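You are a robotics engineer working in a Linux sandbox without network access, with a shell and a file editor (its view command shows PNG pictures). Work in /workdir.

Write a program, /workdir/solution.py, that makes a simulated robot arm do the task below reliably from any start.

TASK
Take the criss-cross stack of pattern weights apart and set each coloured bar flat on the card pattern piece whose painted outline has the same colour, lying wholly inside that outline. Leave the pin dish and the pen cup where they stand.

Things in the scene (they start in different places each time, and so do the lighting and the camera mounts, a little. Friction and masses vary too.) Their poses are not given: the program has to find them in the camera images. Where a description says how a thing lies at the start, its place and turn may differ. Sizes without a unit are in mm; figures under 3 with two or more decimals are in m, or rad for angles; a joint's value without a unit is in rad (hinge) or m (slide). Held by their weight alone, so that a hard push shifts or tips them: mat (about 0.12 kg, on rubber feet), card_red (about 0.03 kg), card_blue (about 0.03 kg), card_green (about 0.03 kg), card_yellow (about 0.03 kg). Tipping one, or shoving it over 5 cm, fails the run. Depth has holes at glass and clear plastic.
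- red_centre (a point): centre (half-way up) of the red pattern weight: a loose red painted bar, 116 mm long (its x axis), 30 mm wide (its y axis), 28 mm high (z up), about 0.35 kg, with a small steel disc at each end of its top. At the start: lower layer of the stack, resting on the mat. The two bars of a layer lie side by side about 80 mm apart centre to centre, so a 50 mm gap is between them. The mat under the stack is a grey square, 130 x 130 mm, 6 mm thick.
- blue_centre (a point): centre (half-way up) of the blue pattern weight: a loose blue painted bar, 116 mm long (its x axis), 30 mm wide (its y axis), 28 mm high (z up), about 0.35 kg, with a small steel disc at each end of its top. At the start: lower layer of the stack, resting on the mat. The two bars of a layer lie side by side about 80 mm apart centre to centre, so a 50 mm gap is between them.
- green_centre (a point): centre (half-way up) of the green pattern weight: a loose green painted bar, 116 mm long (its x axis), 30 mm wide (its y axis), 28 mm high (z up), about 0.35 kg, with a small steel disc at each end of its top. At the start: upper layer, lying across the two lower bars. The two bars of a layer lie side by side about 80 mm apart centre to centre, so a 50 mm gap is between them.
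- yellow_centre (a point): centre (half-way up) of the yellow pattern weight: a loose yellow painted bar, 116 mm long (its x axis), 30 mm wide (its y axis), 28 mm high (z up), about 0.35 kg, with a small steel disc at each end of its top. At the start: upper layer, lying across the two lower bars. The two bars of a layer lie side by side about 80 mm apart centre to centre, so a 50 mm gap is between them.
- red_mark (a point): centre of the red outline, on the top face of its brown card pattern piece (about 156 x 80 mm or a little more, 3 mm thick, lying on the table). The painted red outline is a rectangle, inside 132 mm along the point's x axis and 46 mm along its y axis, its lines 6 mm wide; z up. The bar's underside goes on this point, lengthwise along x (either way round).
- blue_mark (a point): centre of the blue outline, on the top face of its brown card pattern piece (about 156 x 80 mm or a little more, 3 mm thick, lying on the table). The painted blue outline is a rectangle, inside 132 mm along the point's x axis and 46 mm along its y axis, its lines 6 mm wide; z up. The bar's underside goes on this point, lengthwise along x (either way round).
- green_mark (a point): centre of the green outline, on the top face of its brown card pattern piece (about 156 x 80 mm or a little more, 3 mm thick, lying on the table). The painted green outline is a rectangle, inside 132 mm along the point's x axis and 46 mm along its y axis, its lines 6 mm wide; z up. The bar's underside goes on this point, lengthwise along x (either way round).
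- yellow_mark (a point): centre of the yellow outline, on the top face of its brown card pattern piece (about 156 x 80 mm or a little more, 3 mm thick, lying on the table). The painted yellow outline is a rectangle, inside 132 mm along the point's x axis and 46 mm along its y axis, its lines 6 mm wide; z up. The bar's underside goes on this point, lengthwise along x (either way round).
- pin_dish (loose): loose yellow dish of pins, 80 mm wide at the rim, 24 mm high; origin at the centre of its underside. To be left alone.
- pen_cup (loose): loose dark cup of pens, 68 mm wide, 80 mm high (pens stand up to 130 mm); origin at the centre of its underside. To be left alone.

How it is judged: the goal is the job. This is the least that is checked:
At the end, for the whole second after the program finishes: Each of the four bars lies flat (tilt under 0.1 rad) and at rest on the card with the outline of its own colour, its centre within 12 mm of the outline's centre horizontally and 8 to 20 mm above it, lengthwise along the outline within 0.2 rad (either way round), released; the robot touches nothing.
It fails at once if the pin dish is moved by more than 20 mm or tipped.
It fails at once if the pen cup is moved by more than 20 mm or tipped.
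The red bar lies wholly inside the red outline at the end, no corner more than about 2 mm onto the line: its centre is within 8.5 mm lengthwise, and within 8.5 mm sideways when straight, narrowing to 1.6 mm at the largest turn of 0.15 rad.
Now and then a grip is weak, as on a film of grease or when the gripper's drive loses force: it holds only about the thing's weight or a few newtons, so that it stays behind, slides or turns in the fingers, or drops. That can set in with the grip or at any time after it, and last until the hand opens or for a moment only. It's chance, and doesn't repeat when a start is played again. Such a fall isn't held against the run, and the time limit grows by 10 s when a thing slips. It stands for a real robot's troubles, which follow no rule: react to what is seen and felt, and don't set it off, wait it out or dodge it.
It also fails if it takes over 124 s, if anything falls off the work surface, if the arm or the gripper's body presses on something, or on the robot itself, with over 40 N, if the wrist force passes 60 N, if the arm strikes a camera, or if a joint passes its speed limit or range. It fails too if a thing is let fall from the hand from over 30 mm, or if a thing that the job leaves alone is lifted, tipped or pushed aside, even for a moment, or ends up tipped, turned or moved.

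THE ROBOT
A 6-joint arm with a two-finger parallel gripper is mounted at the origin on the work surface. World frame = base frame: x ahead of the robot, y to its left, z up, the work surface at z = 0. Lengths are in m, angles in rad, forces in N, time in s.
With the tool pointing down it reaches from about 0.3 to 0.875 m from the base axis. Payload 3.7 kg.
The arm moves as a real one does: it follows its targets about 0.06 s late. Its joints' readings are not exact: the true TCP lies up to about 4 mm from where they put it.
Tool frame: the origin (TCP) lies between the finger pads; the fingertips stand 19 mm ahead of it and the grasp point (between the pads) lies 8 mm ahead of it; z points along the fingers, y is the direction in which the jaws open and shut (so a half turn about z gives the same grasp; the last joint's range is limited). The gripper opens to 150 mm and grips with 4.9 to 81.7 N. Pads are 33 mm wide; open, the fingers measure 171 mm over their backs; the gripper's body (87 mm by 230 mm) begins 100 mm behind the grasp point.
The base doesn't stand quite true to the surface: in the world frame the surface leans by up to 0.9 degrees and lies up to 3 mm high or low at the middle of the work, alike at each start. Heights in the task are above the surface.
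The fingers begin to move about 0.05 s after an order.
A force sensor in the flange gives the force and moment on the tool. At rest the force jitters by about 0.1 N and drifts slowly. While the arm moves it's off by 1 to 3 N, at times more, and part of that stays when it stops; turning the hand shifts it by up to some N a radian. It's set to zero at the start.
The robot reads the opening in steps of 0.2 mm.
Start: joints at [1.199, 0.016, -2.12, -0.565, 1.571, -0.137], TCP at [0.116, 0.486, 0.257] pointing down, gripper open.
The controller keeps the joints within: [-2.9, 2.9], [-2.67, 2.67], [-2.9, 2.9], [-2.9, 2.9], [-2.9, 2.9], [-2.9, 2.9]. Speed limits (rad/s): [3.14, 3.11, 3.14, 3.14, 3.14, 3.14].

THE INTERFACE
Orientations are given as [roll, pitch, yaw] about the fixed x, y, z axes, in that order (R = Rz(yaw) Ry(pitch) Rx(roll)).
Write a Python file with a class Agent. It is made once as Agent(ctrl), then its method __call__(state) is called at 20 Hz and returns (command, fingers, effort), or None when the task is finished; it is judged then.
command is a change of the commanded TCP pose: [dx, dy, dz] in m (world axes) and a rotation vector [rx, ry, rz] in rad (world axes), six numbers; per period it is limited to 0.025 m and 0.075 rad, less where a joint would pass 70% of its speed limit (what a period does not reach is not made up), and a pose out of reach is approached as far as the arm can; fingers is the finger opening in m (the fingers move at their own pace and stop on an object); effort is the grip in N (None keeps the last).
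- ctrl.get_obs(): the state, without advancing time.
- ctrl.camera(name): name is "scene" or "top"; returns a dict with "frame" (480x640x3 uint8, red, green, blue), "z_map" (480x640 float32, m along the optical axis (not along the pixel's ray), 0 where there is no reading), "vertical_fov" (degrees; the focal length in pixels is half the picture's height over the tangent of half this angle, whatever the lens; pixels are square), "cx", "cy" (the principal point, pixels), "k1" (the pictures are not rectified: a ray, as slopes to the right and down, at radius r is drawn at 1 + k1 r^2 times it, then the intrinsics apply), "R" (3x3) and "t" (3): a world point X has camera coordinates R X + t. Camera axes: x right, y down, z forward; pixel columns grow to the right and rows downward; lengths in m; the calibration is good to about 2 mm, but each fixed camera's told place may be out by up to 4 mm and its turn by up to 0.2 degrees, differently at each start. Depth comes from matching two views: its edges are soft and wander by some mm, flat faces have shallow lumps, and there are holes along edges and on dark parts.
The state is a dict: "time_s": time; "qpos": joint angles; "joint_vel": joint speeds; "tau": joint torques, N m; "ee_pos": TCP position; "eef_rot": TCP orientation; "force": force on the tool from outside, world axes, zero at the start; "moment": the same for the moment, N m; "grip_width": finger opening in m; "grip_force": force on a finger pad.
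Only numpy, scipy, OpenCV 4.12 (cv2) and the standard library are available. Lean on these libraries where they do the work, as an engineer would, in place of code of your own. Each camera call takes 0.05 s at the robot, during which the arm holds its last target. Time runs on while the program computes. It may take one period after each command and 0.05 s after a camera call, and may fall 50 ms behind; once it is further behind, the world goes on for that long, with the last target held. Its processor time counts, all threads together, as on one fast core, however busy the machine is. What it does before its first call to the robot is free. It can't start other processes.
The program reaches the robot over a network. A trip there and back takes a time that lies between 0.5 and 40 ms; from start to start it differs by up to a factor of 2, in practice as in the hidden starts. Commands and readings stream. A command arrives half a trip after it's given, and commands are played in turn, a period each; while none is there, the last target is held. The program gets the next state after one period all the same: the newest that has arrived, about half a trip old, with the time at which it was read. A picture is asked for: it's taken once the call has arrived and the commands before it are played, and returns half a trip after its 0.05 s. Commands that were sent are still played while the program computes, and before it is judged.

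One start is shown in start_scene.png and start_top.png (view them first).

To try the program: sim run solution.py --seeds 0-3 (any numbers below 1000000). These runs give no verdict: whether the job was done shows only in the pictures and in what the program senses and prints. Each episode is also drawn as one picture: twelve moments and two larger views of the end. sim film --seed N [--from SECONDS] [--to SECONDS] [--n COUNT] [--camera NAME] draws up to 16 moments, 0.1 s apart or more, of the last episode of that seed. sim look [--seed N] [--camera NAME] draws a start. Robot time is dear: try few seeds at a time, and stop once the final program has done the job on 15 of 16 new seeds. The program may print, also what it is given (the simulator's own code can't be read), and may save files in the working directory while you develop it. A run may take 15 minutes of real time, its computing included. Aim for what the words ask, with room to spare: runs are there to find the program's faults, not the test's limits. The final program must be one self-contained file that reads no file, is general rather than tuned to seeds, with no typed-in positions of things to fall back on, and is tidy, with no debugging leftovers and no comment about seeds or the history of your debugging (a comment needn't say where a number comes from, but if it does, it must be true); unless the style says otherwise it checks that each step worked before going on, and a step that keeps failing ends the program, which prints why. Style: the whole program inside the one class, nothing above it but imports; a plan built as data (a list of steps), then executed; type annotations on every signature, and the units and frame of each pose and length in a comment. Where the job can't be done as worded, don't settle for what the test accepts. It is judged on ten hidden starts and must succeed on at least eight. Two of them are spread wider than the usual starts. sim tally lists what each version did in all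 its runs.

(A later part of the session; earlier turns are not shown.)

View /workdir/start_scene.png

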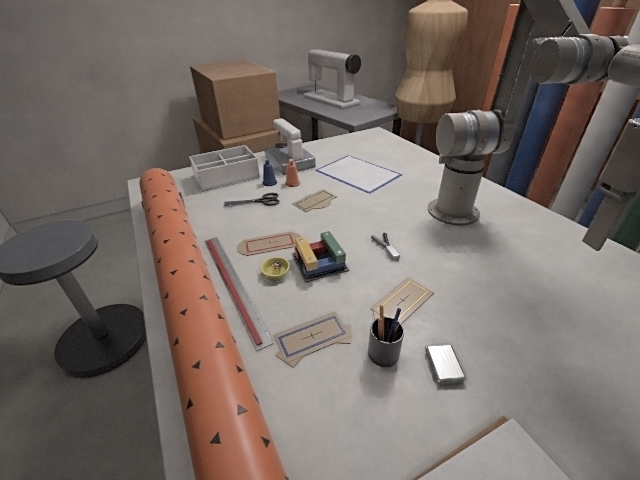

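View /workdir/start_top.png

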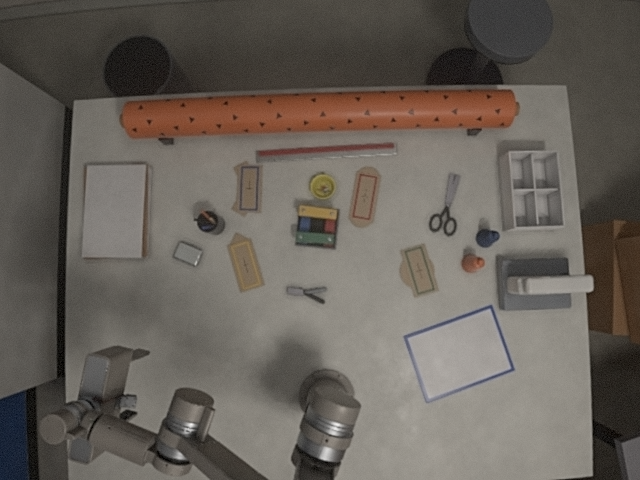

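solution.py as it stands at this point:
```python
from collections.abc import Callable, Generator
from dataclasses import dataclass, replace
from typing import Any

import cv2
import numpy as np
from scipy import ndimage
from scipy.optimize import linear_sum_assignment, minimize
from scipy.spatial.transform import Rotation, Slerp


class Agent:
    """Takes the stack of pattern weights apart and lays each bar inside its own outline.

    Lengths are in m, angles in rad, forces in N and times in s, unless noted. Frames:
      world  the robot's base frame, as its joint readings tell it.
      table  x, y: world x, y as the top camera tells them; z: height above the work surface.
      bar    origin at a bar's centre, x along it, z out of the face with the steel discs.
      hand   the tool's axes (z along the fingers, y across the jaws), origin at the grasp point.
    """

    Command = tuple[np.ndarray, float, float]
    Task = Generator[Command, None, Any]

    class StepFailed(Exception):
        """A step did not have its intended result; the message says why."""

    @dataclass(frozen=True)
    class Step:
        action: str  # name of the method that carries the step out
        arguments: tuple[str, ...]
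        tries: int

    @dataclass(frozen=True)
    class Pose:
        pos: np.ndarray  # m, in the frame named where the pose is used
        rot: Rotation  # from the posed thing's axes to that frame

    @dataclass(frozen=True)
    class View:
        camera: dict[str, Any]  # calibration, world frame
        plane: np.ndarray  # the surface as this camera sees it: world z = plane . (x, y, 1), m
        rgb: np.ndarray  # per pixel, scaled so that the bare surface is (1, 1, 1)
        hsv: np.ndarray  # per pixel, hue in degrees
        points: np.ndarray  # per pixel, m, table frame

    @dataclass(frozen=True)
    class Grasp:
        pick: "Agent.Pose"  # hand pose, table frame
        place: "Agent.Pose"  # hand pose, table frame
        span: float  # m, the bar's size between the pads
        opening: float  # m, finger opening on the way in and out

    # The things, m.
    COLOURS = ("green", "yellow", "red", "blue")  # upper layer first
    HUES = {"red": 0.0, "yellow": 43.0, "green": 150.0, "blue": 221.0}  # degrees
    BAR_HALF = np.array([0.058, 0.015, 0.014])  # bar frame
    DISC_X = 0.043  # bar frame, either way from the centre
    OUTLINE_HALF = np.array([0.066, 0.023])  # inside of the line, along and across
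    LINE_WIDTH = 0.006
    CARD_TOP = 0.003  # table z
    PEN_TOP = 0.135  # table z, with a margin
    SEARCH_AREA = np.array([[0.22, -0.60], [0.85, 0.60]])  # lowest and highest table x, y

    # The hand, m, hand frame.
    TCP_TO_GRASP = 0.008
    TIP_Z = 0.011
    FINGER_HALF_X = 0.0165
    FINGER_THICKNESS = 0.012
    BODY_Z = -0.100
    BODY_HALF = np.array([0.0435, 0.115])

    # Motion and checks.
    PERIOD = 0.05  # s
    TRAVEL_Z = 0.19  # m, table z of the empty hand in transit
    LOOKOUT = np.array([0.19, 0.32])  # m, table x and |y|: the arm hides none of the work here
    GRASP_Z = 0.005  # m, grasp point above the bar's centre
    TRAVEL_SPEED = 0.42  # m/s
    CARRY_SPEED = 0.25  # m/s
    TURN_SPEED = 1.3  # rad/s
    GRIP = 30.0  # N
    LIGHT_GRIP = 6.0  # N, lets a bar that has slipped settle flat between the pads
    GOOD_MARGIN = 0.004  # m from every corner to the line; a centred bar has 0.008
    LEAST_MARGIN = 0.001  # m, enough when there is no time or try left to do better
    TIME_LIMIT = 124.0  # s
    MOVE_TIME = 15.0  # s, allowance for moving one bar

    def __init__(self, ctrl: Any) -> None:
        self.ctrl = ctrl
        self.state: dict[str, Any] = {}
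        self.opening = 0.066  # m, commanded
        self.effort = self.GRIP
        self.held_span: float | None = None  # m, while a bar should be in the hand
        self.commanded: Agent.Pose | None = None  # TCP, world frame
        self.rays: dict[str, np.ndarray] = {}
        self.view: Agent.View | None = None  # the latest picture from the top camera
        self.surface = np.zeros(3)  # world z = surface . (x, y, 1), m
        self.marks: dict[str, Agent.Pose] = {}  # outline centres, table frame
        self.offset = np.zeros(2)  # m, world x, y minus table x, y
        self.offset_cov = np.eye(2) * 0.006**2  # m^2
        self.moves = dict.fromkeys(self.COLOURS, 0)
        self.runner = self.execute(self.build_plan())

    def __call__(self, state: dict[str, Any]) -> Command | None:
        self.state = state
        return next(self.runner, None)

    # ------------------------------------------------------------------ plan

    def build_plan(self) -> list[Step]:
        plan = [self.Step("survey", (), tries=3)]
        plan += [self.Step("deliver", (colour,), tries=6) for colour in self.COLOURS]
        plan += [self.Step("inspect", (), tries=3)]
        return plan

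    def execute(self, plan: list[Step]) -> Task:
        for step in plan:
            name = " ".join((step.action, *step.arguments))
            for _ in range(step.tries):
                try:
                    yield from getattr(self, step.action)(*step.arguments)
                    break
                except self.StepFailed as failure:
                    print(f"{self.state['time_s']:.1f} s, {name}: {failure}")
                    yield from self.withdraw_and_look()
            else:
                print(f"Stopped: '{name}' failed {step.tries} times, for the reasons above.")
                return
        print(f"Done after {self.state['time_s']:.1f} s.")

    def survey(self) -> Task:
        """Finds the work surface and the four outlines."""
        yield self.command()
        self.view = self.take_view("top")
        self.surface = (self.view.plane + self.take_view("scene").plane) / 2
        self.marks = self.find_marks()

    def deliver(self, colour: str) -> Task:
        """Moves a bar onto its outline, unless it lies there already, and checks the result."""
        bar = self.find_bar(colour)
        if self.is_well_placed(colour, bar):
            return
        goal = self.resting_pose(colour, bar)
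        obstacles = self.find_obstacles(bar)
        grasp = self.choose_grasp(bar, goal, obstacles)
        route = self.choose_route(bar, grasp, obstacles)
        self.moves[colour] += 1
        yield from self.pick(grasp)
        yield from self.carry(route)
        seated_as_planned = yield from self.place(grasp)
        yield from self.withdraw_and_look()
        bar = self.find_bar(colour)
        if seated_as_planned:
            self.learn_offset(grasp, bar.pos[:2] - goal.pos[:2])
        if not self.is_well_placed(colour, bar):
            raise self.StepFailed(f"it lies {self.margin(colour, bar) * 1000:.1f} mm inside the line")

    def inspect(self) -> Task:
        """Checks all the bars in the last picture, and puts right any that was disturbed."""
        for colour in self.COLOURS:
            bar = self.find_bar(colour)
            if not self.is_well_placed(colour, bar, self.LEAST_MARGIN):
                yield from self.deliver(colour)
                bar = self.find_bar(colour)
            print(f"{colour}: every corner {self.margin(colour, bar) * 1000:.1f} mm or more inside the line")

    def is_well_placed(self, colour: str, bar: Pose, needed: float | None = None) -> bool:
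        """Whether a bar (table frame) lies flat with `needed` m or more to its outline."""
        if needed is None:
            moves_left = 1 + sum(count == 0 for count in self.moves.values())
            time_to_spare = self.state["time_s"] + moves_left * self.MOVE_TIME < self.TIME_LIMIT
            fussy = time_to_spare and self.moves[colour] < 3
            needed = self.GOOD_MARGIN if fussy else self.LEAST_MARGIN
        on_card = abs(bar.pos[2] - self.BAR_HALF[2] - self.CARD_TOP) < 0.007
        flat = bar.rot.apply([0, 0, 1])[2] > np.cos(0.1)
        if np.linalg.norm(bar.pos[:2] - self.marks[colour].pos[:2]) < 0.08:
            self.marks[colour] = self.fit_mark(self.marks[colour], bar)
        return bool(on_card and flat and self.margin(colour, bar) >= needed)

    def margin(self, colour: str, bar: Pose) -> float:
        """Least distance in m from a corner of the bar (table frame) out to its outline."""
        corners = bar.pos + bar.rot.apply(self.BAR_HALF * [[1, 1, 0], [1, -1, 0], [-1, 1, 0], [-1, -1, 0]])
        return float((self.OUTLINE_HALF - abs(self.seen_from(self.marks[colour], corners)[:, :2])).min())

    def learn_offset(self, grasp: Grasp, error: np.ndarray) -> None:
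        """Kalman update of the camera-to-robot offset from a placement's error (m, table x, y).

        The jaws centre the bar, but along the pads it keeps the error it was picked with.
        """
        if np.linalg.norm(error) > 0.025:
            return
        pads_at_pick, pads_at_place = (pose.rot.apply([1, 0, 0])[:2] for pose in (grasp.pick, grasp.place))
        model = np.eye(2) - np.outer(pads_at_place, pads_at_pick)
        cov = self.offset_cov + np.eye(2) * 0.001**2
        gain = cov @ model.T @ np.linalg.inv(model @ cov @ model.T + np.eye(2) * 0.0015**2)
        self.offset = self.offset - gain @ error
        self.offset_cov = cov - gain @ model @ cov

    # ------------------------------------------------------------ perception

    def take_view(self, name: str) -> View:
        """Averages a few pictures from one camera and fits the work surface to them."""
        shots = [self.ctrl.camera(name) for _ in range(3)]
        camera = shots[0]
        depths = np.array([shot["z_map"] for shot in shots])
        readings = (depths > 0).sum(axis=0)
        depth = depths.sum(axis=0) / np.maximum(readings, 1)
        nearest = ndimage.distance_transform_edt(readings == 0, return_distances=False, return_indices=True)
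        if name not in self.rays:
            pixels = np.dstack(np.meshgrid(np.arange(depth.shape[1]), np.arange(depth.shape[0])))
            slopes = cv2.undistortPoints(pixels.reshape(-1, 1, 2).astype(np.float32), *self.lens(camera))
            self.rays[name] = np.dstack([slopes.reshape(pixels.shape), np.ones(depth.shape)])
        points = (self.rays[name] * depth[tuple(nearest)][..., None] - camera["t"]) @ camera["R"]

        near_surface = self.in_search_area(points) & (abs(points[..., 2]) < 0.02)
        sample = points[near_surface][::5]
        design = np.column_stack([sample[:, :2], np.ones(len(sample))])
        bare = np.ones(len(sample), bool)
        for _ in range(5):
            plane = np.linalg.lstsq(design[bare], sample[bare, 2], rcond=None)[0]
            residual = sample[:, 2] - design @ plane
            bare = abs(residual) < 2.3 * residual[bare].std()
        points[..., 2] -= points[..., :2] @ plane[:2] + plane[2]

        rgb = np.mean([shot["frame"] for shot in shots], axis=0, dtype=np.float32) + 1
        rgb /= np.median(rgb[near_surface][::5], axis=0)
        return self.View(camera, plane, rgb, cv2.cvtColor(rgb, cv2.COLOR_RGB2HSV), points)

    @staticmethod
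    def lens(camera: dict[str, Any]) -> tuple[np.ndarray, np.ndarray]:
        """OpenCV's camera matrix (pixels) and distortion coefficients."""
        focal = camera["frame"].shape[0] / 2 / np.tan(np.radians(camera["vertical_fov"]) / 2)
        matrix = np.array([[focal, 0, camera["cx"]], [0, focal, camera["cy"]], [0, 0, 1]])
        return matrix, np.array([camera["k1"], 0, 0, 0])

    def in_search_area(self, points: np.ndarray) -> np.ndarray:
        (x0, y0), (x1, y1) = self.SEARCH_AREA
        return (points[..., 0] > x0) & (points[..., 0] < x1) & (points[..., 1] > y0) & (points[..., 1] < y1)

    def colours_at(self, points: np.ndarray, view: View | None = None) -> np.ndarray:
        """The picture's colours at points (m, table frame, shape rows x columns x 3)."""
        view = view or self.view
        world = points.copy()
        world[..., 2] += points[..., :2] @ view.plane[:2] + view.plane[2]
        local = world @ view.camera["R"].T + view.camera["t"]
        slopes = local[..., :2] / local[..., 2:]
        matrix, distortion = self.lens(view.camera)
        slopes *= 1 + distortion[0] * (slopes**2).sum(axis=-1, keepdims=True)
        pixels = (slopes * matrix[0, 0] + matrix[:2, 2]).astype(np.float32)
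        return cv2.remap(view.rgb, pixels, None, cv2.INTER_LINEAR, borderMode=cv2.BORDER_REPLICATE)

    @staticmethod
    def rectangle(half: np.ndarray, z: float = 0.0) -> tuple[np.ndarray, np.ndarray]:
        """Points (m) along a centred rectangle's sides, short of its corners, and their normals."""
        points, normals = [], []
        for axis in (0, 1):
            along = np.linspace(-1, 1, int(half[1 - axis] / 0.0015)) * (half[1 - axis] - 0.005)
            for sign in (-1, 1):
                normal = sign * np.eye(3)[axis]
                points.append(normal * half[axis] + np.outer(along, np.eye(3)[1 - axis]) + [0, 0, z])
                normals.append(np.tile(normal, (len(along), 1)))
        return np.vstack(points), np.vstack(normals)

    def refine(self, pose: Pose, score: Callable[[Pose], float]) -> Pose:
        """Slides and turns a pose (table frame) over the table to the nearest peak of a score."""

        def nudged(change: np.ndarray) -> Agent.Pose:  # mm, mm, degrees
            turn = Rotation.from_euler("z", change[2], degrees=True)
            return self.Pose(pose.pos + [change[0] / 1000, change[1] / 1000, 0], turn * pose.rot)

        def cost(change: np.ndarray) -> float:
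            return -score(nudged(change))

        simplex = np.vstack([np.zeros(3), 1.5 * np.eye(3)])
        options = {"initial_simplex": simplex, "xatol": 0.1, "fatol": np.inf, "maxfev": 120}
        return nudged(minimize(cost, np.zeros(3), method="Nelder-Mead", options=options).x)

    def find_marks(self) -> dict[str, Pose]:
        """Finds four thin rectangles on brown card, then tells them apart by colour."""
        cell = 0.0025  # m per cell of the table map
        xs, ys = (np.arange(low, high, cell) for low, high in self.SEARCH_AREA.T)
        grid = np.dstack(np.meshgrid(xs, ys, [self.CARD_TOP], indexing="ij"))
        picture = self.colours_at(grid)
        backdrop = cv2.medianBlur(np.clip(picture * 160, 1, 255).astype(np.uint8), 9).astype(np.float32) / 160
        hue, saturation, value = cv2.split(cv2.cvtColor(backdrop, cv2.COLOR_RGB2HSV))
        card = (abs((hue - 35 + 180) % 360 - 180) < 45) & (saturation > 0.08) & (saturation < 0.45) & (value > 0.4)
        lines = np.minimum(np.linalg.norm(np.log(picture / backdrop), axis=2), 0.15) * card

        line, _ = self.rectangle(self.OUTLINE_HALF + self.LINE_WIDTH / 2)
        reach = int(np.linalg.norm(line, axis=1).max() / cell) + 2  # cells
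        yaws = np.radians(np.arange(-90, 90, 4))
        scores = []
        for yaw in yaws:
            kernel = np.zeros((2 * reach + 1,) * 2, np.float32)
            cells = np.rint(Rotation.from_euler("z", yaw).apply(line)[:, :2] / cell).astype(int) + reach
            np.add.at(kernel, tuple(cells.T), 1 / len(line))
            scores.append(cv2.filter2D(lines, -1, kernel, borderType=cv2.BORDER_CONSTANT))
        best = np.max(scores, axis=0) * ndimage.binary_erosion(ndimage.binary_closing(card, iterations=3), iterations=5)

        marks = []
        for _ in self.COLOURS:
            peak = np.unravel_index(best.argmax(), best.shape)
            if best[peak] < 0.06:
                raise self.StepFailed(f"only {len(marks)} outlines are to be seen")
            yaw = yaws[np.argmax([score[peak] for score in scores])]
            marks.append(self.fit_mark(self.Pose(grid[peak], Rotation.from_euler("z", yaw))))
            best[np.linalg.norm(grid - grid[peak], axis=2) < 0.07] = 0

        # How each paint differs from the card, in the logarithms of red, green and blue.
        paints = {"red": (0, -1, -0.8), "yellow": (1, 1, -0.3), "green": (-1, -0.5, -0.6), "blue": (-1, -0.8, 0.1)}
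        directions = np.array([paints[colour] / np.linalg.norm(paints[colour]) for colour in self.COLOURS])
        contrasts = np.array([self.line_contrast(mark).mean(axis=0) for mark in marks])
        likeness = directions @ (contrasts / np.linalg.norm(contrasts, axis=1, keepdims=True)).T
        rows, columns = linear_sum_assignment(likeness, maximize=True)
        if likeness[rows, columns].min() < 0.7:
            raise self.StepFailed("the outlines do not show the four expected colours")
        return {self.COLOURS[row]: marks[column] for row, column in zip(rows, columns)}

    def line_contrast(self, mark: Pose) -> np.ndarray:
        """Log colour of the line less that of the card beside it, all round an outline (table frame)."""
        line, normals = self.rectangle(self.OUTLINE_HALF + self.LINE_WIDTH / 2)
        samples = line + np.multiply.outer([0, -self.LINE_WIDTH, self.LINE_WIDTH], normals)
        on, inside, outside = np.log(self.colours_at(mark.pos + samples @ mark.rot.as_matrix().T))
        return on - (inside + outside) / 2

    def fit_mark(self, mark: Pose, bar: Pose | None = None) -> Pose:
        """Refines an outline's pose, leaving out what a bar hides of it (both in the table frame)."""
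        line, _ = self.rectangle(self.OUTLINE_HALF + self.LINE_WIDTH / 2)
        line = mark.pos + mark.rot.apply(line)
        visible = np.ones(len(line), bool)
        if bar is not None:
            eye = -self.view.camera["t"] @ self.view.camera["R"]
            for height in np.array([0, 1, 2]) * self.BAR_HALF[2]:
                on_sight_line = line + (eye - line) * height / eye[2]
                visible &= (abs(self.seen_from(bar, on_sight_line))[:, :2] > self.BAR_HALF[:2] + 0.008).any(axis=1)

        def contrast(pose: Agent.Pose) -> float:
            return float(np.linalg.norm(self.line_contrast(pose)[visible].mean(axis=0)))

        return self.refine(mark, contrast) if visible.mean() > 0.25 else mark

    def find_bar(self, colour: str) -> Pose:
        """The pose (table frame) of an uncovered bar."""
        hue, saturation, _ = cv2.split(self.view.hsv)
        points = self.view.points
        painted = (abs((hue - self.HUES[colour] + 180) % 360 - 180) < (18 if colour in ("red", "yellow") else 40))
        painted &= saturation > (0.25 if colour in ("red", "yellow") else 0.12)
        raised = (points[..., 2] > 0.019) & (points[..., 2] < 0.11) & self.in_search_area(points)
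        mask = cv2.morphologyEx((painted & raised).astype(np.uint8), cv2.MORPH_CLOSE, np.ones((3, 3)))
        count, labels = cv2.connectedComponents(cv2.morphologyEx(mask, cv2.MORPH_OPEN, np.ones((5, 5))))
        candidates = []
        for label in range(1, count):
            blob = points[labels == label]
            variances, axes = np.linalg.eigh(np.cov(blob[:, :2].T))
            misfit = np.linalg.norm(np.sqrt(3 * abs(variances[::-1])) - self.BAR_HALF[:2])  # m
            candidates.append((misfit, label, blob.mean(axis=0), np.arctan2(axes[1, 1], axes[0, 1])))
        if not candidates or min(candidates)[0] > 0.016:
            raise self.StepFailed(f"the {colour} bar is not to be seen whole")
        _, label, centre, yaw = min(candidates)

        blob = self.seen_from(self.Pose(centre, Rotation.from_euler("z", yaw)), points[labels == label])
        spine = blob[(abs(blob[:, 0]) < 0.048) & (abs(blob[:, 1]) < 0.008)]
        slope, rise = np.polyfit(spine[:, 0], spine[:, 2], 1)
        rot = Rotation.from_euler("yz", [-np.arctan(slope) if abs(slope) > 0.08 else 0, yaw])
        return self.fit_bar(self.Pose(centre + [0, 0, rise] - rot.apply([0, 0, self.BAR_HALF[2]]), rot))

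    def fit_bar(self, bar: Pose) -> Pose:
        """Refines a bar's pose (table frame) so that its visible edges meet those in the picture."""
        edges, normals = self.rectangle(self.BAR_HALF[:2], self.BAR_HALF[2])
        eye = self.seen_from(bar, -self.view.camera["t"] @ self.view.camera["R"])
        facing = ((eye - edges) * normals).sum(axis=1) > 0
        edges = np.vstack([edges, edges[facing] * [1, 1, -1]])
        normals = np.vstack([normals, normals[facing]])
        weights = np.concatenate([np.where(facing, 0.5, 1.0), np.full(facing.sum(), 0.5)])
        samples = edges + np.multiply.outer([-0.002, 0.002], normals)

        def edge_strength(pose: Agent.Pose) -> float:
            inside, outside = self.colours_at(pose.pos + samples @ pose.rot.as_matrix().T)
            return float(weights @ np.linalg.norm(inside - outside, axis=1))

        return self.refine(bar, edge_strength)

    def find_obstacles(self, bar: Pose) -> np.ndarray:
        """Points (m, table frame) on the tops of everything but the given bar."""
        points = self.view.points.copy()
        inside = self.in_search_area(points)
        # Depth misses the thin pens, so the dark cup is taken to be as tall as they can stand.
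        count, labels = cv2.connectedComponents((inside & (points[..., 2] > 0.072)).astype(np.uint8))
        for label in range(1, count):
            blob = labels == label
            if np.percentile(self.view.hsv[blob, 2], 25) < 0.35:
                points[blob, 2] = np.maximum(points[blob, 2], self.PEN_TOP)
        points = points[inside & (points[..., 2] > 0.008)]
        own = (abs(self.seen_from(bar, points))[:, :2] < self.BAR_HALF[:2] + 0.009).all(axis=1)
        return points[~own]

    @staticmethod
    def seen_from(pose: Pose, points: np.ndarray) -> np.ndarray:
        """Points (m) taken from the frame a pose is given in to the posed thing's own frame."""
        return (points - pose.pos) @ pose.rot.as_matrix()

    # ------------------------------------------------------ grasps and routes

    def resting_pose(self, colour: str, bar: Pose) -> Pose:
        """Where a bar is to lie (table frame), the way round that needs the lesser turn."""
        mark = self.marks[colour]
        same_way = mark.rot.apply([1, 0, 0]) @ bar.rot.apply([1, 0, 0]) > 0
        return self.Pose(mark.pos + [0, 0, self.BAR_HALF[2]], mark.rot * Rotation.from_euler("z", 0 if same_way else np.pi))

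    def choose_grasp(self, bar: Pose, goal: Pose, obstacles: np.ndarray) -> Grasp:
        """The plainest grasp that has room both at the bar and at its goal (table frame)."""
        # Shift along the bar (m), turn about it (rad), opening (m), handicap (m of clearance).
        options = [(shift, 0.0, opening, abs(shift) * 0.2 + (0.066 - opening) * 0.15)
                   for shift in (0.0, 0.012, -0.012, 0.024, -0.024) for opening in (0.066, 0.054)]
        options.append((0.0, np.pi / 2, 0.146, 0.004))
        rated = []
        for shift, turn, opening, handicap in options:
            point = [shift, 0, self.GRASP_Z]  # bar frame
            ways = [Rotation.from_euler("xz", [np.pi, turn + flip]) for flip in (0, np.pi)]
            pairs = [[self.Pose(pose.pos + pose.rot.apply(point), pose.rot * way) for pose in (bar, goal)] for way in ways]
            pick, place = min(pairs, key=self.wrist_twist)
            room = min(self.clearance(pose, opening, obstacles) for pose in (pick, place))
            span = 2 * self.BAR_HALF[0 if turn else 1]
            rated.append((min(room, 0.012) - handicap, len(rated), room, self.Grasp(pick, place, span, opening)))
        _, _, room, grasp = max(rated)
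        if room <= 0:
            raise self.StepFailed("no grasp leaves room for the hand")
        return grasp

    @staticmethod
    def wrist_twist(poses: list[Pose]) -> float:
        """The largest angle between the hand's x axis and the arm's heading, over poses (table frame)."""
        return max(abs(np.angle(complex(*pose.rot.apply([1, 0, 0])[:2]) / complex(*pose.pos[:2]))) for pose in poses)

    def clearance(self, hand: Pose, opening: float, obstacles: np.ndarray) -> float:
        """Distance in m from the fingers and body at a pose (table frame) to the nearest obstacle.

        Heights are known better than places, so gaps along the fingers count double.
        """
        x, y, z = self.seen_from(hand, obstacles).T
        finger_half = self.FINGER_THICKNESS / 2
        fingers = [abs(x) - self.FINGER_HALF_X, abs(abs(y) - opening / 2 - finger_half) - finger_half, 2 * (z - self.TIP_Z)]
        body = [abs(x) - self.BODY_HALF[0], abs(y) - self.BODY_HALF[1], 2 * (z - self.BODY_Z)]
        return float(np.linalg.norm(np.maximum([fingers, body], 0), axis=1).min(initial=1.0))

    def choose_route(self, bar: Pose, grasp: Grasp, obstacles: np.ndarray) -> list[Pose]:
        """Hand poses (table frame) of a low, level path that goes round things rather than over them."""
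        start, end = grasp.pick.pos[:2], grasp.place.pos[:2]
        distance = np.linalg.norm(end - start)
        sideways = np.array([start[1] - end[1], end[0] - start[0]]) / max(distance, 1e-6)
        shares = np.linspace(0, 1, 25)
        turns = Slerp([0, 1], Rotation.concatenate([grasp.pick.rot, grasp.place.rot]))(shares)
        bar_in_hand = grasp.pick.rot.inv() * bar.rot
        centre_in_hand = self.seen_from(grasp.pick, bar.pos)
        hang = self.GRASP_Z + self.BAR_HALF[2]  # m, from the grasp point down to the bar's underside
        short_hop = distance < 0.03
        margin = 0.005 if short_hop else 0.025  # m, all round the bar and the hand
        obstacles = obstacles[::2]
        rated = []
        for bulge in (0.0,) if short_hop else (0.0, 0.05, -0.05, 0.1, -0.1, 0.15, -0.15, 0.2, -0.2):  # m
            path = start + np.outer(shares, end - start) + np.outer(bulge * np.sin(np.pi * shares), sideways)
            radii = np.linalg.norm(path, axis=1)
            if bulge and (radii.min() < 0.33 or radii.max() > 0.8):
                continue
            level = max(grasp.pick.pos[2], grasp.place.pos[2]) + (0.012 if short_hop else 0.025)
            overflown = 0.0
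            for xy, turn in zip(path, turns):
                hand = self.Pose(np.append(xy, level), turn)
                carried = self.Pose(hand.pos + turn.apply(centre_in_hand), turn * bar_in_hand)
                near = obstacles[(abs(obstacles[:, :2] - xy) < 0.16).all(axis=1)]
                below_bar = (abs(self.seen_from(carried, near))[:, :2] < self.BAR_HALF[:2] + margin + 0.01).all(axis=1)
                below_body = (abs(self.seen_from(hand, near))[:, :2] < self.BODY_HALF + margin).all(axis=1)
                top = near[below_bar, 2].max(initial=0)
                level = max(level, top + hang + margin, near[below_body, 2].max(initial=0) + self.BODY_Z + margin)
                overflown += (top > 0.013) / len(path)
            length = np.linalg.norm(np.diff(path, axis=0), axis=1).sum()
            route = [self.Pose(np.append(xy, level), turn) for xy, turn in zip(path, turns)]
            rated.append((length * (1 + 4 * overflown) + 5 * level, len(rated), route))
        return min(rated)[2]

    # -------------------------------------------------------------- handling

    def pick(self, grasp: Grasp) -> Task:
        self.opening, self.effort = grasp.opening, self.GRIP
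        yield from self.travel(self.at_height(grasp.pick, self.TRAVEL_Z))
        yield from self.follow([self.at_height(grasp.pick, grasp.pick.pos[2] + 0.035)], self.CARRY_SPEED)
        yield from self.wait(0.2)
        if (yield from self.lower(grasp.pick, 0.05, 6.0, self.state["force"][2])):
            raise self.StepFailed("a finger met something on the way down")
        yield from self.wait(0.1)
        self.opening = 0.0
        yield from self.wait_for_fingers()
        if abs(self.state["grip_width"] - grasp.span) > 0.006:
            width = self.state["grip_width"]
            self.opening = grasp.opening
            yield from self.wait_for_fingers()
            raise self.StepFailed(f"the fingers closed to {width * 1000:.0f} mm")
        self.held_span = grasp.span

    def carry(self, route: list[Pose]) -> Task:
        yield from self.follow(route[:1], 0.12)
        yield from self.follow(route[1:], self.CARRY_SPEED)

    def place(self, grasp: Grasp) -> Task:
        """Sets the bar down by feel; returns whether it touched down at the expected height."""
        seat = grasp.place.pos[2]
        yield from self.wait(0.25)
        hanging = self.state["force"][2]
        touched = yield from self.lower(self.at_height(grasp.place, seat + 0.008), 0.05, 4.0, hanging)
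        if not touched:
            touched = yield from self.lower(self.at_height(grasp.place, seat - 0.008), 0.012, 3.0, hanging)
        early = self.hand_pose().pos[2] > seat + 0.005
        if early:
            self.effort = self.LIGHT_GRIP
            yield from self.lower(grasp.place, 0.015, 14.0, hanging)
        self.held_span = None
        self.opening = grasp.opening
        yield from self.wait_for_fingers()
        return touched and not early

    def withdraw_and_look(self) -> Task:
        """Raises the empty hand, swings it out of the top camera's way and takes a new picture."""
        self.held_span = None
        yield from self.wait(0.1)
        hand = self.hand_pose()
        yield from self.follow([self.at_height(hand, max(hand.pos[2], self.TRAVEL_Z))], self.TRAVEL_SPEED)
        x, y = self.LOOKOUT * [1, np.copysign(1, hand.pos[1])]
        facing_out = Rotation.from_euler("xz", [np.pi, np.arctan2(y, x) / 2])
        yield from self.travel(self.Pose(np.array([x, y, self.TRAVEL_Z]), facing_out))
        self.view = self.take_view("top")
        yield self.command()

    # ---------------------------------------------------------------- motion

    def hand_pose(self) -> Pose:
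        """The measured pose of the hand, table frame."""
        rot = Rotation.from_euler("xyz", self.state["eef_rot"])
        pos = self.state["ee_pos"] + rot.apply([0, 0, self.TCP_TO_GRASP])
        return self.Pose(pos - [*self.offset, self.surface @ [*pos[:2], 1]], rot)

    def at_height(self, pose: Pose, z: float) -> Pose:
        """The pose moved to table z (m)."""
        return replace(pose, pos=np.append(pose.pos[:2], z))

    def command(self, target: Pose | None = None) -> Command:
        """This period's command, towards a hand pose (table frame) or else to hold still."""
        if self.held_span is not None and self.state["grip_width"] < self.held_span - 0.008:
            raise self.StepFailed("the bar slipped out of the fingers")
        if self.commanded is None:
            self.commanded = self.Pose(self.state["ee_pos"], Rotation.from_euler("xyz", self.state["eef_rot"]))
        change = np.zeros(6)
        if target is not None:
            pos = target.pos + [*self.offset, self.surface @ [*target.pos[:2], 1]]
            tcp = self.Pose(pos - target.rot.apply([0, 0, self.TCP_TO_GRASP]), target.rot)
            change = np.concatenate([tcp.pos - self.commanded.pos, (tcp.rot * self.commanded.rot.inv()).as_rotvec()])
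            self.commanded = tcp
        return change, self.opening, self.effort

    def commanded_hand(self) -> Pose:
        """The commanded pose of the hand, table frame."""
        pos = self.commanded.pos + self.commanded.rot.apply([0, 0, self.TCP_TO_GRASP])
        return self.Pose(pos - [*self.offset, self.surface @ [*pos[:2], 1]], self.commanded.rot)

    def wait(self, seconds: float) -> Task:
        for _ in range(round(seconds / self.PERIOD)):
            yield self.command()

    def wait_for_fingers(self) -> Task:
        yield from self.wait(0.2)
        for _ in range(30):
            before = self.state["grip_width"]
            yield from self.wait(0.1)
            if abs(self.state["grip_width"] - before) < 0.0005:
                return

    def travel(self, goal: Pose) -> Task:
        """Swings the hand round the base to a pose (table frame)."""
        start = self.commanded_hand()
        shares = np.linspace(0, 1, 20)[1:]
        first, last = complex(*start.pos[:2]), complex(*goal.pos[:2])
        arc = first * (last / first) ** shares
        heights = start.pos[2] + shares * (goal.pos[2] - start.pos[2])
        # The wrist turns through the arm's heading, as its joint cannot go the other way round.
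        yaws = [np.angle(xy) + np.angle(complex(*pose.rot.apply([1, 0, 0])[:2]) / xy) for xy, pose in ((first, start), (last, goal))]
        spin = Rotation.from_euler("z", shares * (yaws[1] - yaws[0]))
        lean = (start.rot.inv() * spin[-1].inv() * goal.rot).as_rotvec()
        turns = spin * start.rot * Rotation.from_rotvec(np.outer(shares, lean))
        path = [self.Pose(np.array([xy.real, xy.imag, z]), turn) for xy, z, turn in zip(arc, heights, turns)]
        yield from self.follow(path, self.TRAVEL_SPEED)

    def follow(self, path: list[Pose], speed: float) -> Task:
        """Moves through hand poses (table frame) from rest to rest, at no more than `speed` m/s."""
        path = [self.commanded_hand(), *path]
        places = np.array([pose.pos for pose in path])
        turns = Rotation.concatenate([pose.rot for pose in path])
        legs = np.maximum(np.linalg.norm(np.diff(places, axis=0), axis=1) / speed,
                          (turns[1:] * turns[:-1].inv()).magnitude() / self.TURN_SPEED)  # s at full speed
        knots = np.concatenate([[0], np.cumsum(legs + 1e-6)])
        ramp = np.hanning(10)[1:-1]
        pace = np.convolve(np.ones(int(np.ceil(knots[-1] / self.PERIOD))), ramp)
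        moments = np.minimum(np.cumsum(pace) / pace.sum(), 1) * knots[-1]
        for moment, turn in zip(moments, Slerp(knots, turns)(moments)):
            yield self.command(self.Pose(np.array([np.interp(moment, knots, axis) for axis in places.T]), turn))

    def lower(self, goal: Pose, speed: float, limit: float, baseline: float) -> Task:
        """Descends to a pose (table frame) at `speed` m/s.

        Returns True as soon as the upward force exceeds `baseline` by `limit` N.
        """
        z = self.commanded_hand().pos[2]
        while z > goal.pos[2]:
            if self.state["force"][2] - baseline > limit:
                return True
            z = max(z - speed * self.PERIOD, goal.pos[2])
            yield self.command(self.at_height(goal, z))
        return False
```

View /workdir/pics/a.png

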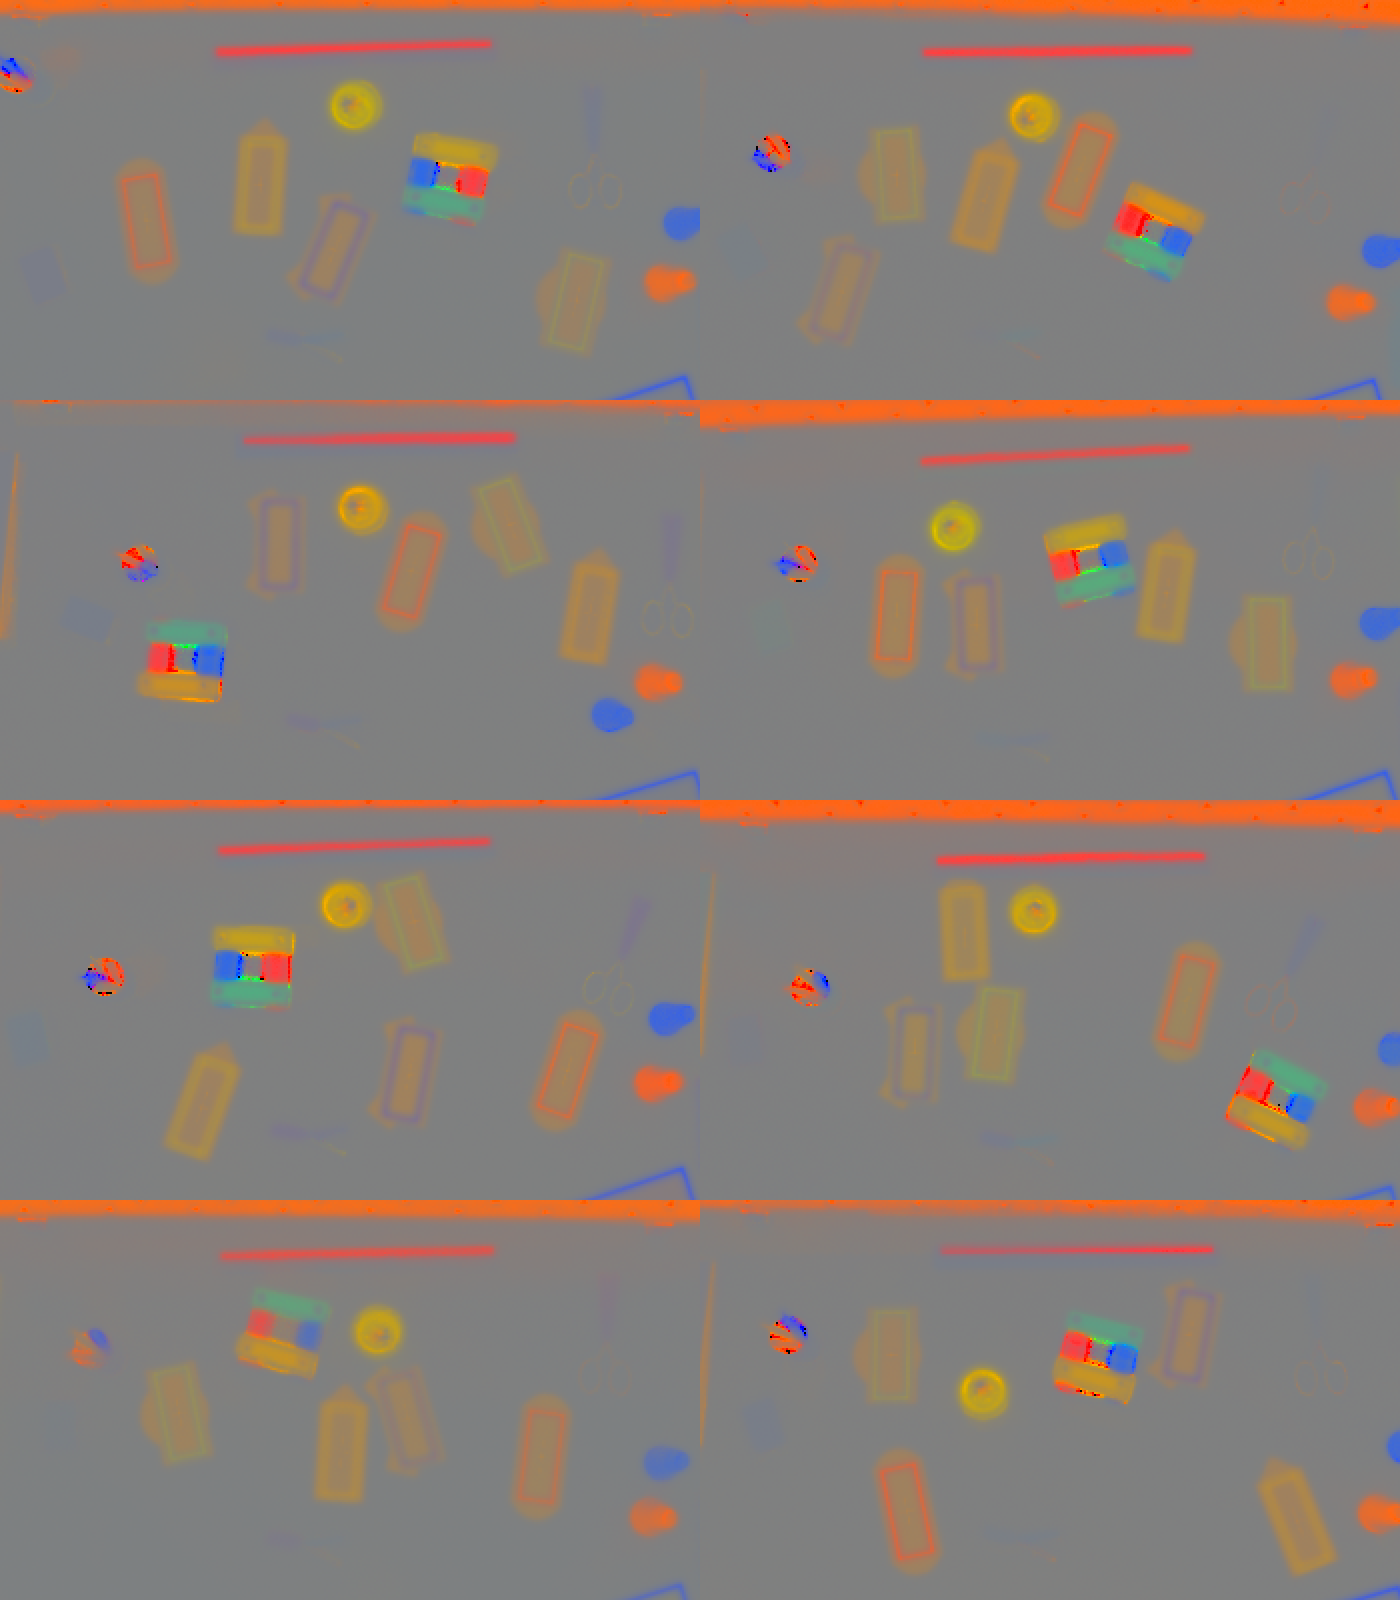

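```bash
cd /workdir; python3 - <<'E'
s=open('solution.py').read()
a=s.index('    def find_marks'); b=s.index('    def line_contrast')
s=s[:a]+'''    def find_marks(self) -> dict[str, Pose]:
        """Finds four thin rectangles on brown card, then tells them apart by colour."""
        cell = 0.0025  # m per cell of the table map
        xs, ys = (np.arange(low, high, cell) for low, high in self.SEARCH_AREA.T)
        grid = np.dstack(np.meshgrid(xs, ys, [self.CARD_TOP], indexing="ij"))
        picture = self.colours_at(grid)
        hue, saturation, _ = cv2.split(cv2.cvtColor(picture, cv2.COLOR_RGB2HSV))
        brown = ((hue > 15) & (hue < 60) & (saturation > 0.1) & (saturation < 0.45)).astype(np.float32)
        grey = np.clip(cv2.cvtColor(picture, cv2.COLOR_RGB2GRAY) * 160, 1, 255)
        lines = np.clip(np.log(grey / cv2.medianBlur(grey.astype(np.uint8), 9)), -0.1, 0.1)

        # Each score is the weaker of two opposite half outlines, times how brown the inside is.
        line, normals = self.rectangle(self.OUTLINE_HALF + self.LINE_WIDTH / 2)
        reach = int(np.linalg.norm(line, axis=1).max() / cell) + 2  # cells

        def mean_over(image: np.ndarray, points: np.ndarray, turn: Rotation) -> np.ndarray:
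            kernel = np.zeros((2 * reach + 1,) * 2, np.float32)
            np.add.at(kernel, tuple(np.rint(turn.apply(points)[:, :2] / cell).astype(int).T + reach), 1 / len(points))
            return cv2.filter2D(image, -1, kernel, borderType=cv2.BORDER_CONSTANT)

        turns = Rotation.from_euler("z", np.arange(-90, 90, 4), degrees=True)
        half = normals.sum(axis=1) > 0
        scores = []
        for turn in turns:
            first, second = mean_over(lines, line[half], turn), mean_over(lines, line[~half], turn)
            strength = np.maximum(np.minimum(first, second), np.minimum(-first, -second))
            scores.append(strength * mean_over(brown, line * [0.75, 0.3, 0], turn))
        best = np.max(scores, axis=0)

        marks = []
        for _ in self.COLOURS:
            peak = np.unravel_index(best.argmax(), best.shape)
            if best[peak] < 0.025:
                raise self.StepFailed(f"only {len(marks)} outlines are to be seen")
            print('peak',best[peak].round(3),end=' ') #DBG
            marks.append(self.fit_mark(self.Pose(grid[peak], turns[int(np.argmax([score[peak] for score in scores]))])))
            best[np.linalg.norm(grid - grid[peak], axis=2) < 0.07] = 0
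        print('next',best.max().round(3)) #DBG

        # How each paint differs from the card inside it: log red/green, log blue/green, log green.
        paints = {"red": (0.8, 0.0, -0.6), "yellow": (0.0, -0.9, 0.4), "green": (-0.5, -0.1, -0.4), "blue": (-0.1, 0.7, -0.5)}
        tints = []
        for mark in marks:
            samples = np.array([line, line * [0.75, 0.3, 0]])
            on, inside = np.median(np.log(self.colours_at(mark.pos + samples @ mark.rot.as_matrix().T)), axis=1)
            red, green, blue = on - inside
            tints.append([red - green, blue - green, green / 2])
        likeness = 1 - cdist([paints[colour] for colour in self.COLOURS], tints, "cosine")
        rows, columns = linear_sum_assignment(likeness, maximize=True)
        print(np.array(tints)[columns].round(2).tolist(),likeness[rows, columns].round(2)) #DBG
        if likeness[rows, columns].min() < 0.6:
            raise self.StepFailed("the outlines do not show the four expected colours")
        return {self.COLOURS[row]: marks[column] for row, column in zip(rows, columns)}

'''+s[b:]
s=s.replace("from scipy.spatial.transform","from scipy.spatial.distance import cdist\nfrom scipy.spatial.transform")
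open('solution.py','w').write(s)
E
OMP_NUM_THREADS=1 python3 off.py
```

View /workdir/pics/a.png

```text
peak 0.1 peak 0.1 peak 0.1 peak 0.086 next 0.027
[[-0.03999999910593033, -0.05000000074505806, -0.18000000715255737], [-0.0, -0.11999999731779099, 0.05999999865889549], [0.18000000715255737, -0.029999999329447746, -0.20999999344348907], [-0.029999999329447746, 0.17000000178813934, -0.20000000298023224]] [0.79 1.   0.97 0.97]
data/g0_19681.pkl 0.21 1.31
   green [ 0.384 -0.358  0.003] [-0.34 -0.34 -0.41]
   yellow [0.568 0.128 0.003] [0.13 0.13 0.12]
   red [0.513 0.305 0.003] [-0.25 -0.37 -0.43]
   blue [0.466 0.013 0.003] [-0.36 -0.37 -0.32]
  bar green [ 0.5325 -0.1439  0.0466] [0.    0.    1.361] 0.03 0.066 [0.    0.    0.005] [0.008, 0.01] 0.095 0.04 0.16 29
  bar yellow [ 0.6094 -0.1697  0.0475] [0.    0.    1.385] 0.03 0.066 [0.    0.    0.005] [0.014, 0.083] 0.11 0.03 0.19 29
  rel [-0.0092 -0.0806  0.0009]
   [([0.75, 0.51], 0.44999998807907104), ([0.63, -0.58], 1.0299999713897705), ([0.72, 0.5], 0.47999998927116394), ([0.5, -0.53], 0.44999998807907104), ([0.41, -0.49], 0.9399999976158142)]
peak 0.1 peak 0.1 peak 0.1 peak 0.037 next 0.027
[[-0.05000000074505806, -0.03999999910593033, -0.17000000178813934], [0.029999999329447746, -0.07999999821186066, 0.009999999776482582], [0.2199999988079071, -0.03999999910593033, -0.20999999344348907], [-0.019999999552965164, 0.11999999731779099, -0.20000000298023224]] [0.82 0.91 0.98 0.92]
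data/g1_30153.pkl 0.15 1.44
   green [0.582 0.232 0.003] [-0.33 -0.33 -0.4 ]
   yellow [0.543 0.094 0.003] [0.07 0.06 0.04]
   red [ 0.595 -0.057  0.003] [-0.24 -0.38 -0.45]
   blue [0.396 0.312 0.003] [-0.34 -0.36 -0.34]
  bar green [ 0.4586 -0.1528  0.049 ] [0.    0.    1.189] 0.03 0.066 [0.    0.    0.005] [0.021, 0.013] 0.082 0.04 0.21 61
  bar yellow [ 0.5314 -0.1841  0.048 ] [0.    0.    1.149] 0.03 0.066 [0.    0.    0.005] [0.014, 0.024] 0.112 0.03 0.22 61
  rel [-0.0019 -0.0792 -0.001 ]
   [([0.68, -0.58], 0.9700000286102295), ([0.57, -0.58], 1.0199999809265137), ([0.47, -0.53], 0.44999998807907104), ([0.39, -0.48], 0.7799999713897705), ([0.34, -0.57], 0.9300000071525574), ([0.23, 0.46], 0.6299999952316284)]
peak 0.1 peak 0.1 peak 0.1 peak 0.062 next 0.039
[[-0.07000000029802322, -0.03999999910593033, -0.14000000059604645], [0.029999999329447746, -0.07999999821186066, 0.029999999329447746], [0.18000000715255737, -0.029999999329447746, -0.20000000298023224], [-0.029999999329447746, 0.15000000596046448, -0.18000000715255737]] [0.89 0.96 0.98 0.97]
data/g2_6502.pkl 0.16 1.34
   green [ 0.65  -0.235  0.003] [-0.28 -0.27 -0.34]
   yellow [ 0.511 -0.361  0.003] [0.1  0.09 0.08]
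   red [ 0.571 -0.08   0.003] [-0.23 -0.35 -0.41]
   blue [0.611 0.131 0.003] [-0.34 -0.35 -0.31]
  bar green [0.4627 0.2571 0.0461] [0.    0.    1.583] 0.03 0.066 [0.    0.    0.005] [0.011, 0.03] 0.1 0.04 0.21 15
  bar yellow [0.3823 0.272  0.0483] [0.    0.    1.518] 0.03 0.066 [0.    0.    0.005] [0.017, 0.021] 0.087 0.04 0.21 15
  rel [0.0159 0.0803 0.0022]
   [([0.61, -0.59], 1.0099999904632568), ([0.4, -0.46], 0.8600000143051147), ([0.35, -0.39], 0.49000000953674316), ([0.33, -0.58], 0.9900000095367432), ([0.23, 0.46], 0.75)]
peak 0.1 peak 0.1 peak 0.1 peak 0.071 next 0.033
[[-0.07000000029802322, -0.05000000074505806, -0.14000000059604645], [-0.009999999776482582, -0.10999999940395355, 0.05999999865889549], [0.20000000298023224, -0.07000000029802322, -0.27000001072883606], [-0.029999999329447746, 0.17000000178813934, -0.20000000298023224]] [0.9  1.   0.94 0.97]
data/g3_230.pkl 0.2 1.74
   green [ 0.468 -0.343  0.003] [-0.3  -0.29 -0.36]
   yellow [ 0.551 -0.184  0.003] [0.11 0.12 0.1 ]
   red [0.524 0.245 0.003] [-0.34 -0.48 -0.58]
   blue [0.508 0.117 0.003] [-0.36 -0.37 -0.33]
  bar green [ 0.5602 -0.0716  0.0469] [0.    0.    1.806] 0.03 0.054 [0.    0.    0.005] [0.018, 0.011] 0.082 0.03 0.2 26
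  bar yellow [ 0.638  -0.0553  0.0478] [0.    0.    1.769] 0.116 0.146 [0.    0.    0.005] [0.03, 0.016] 0.11 0.04 0.19 26
  rel [-0.0022 -0.0795  0.0008]
   [([0.62, -0.58], 0.9200000166893005), ([0.5, -0.52], 0.5099999904632568), ([0.41, -0.47], 0.800000011920929), ([0.22, 0.47], 0.5799999833106995)]
peak 0.1 peak 0.098 peak 0.098 peak 0.073 next 0.03
[[-0.07999999821186066, -0.03999999910593033, -0.12999999523162842], [-0.0, -0.11999999731779099, 0.05000000074505806], [0.20000000298023224, -0.05999999865889549, -0.25999999046325684], [-0.03999999910593033, 0.1899999976158142, -0.20000000298023224]] [0.94 1.   0.94 0.98]
data/g4_12298.pkl 0.2 1.53
   green [ 0.657 -0.112  0.003] [-0.27 -0.26 -0.32]
   yellow [0.37  0.224 0.003] [0.11 0.12 0.1 ]
   red [ 0.418 -0.348  0.003] [-0.33 -0.46 -0.55]
   blue [ 0.416 -0.099  0.003] [-0.37 -0.38 -0.32]
  bar green [0.5387 0.1435 0.0478] [0.    0.    1.514] 0.03 0.066 [0.    0.    0.005] [0.012, 0.026] 0.084 0.03 0.22 53
  bar yellow [0.6213 0.1387 0.0476] [0.   0.   1.48] 0.03 0.066 [0.    0.    0.005] [0.011, 0.067] 0.109 0.04 0.24 53
  rel [-0.0001 -0.0827 -0.0002]
   [([0.62, -0.58], 0.9599999785423279), ([0.5, -0.51], 0.4699999988079071), ([0.39, -0.48], 0.8399999737739563), ([0.23, 0.47], 0.5799999833106995)]
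peak 0.1 peak 0.1 peak 0.098 peak 0.058 next 0.042
[[-0.029999999329447746, 0.17000000178813934, -0.20999999344348907], [-0.05999999865889549, -0.03999999910593033, -0.1599999964237213], [0.1899999976158142, -0.019999999552965164, -0.18000000715255737], [-0.05999999865889549, 0.47999998927116394, -0.3700000047683716]] [ 0.48 -0.14  0.99  1.  ]
Traceback (most recent call last):
  File "/workdir/off.py", line 14, in <module>
    a.view=a.take_view('top');t1=time.process_time();a.marks=a.find_marks();t2=time.process_time()
                                                             ~~~~~~~~~~~~^^
  File "/workdir/solution.py", line 330, in find_marks
    raise self.StepFailed("the outlines do not show the four expected colours")
solution.Agent.StepFailed: the outlines do not show the four expected colours
```

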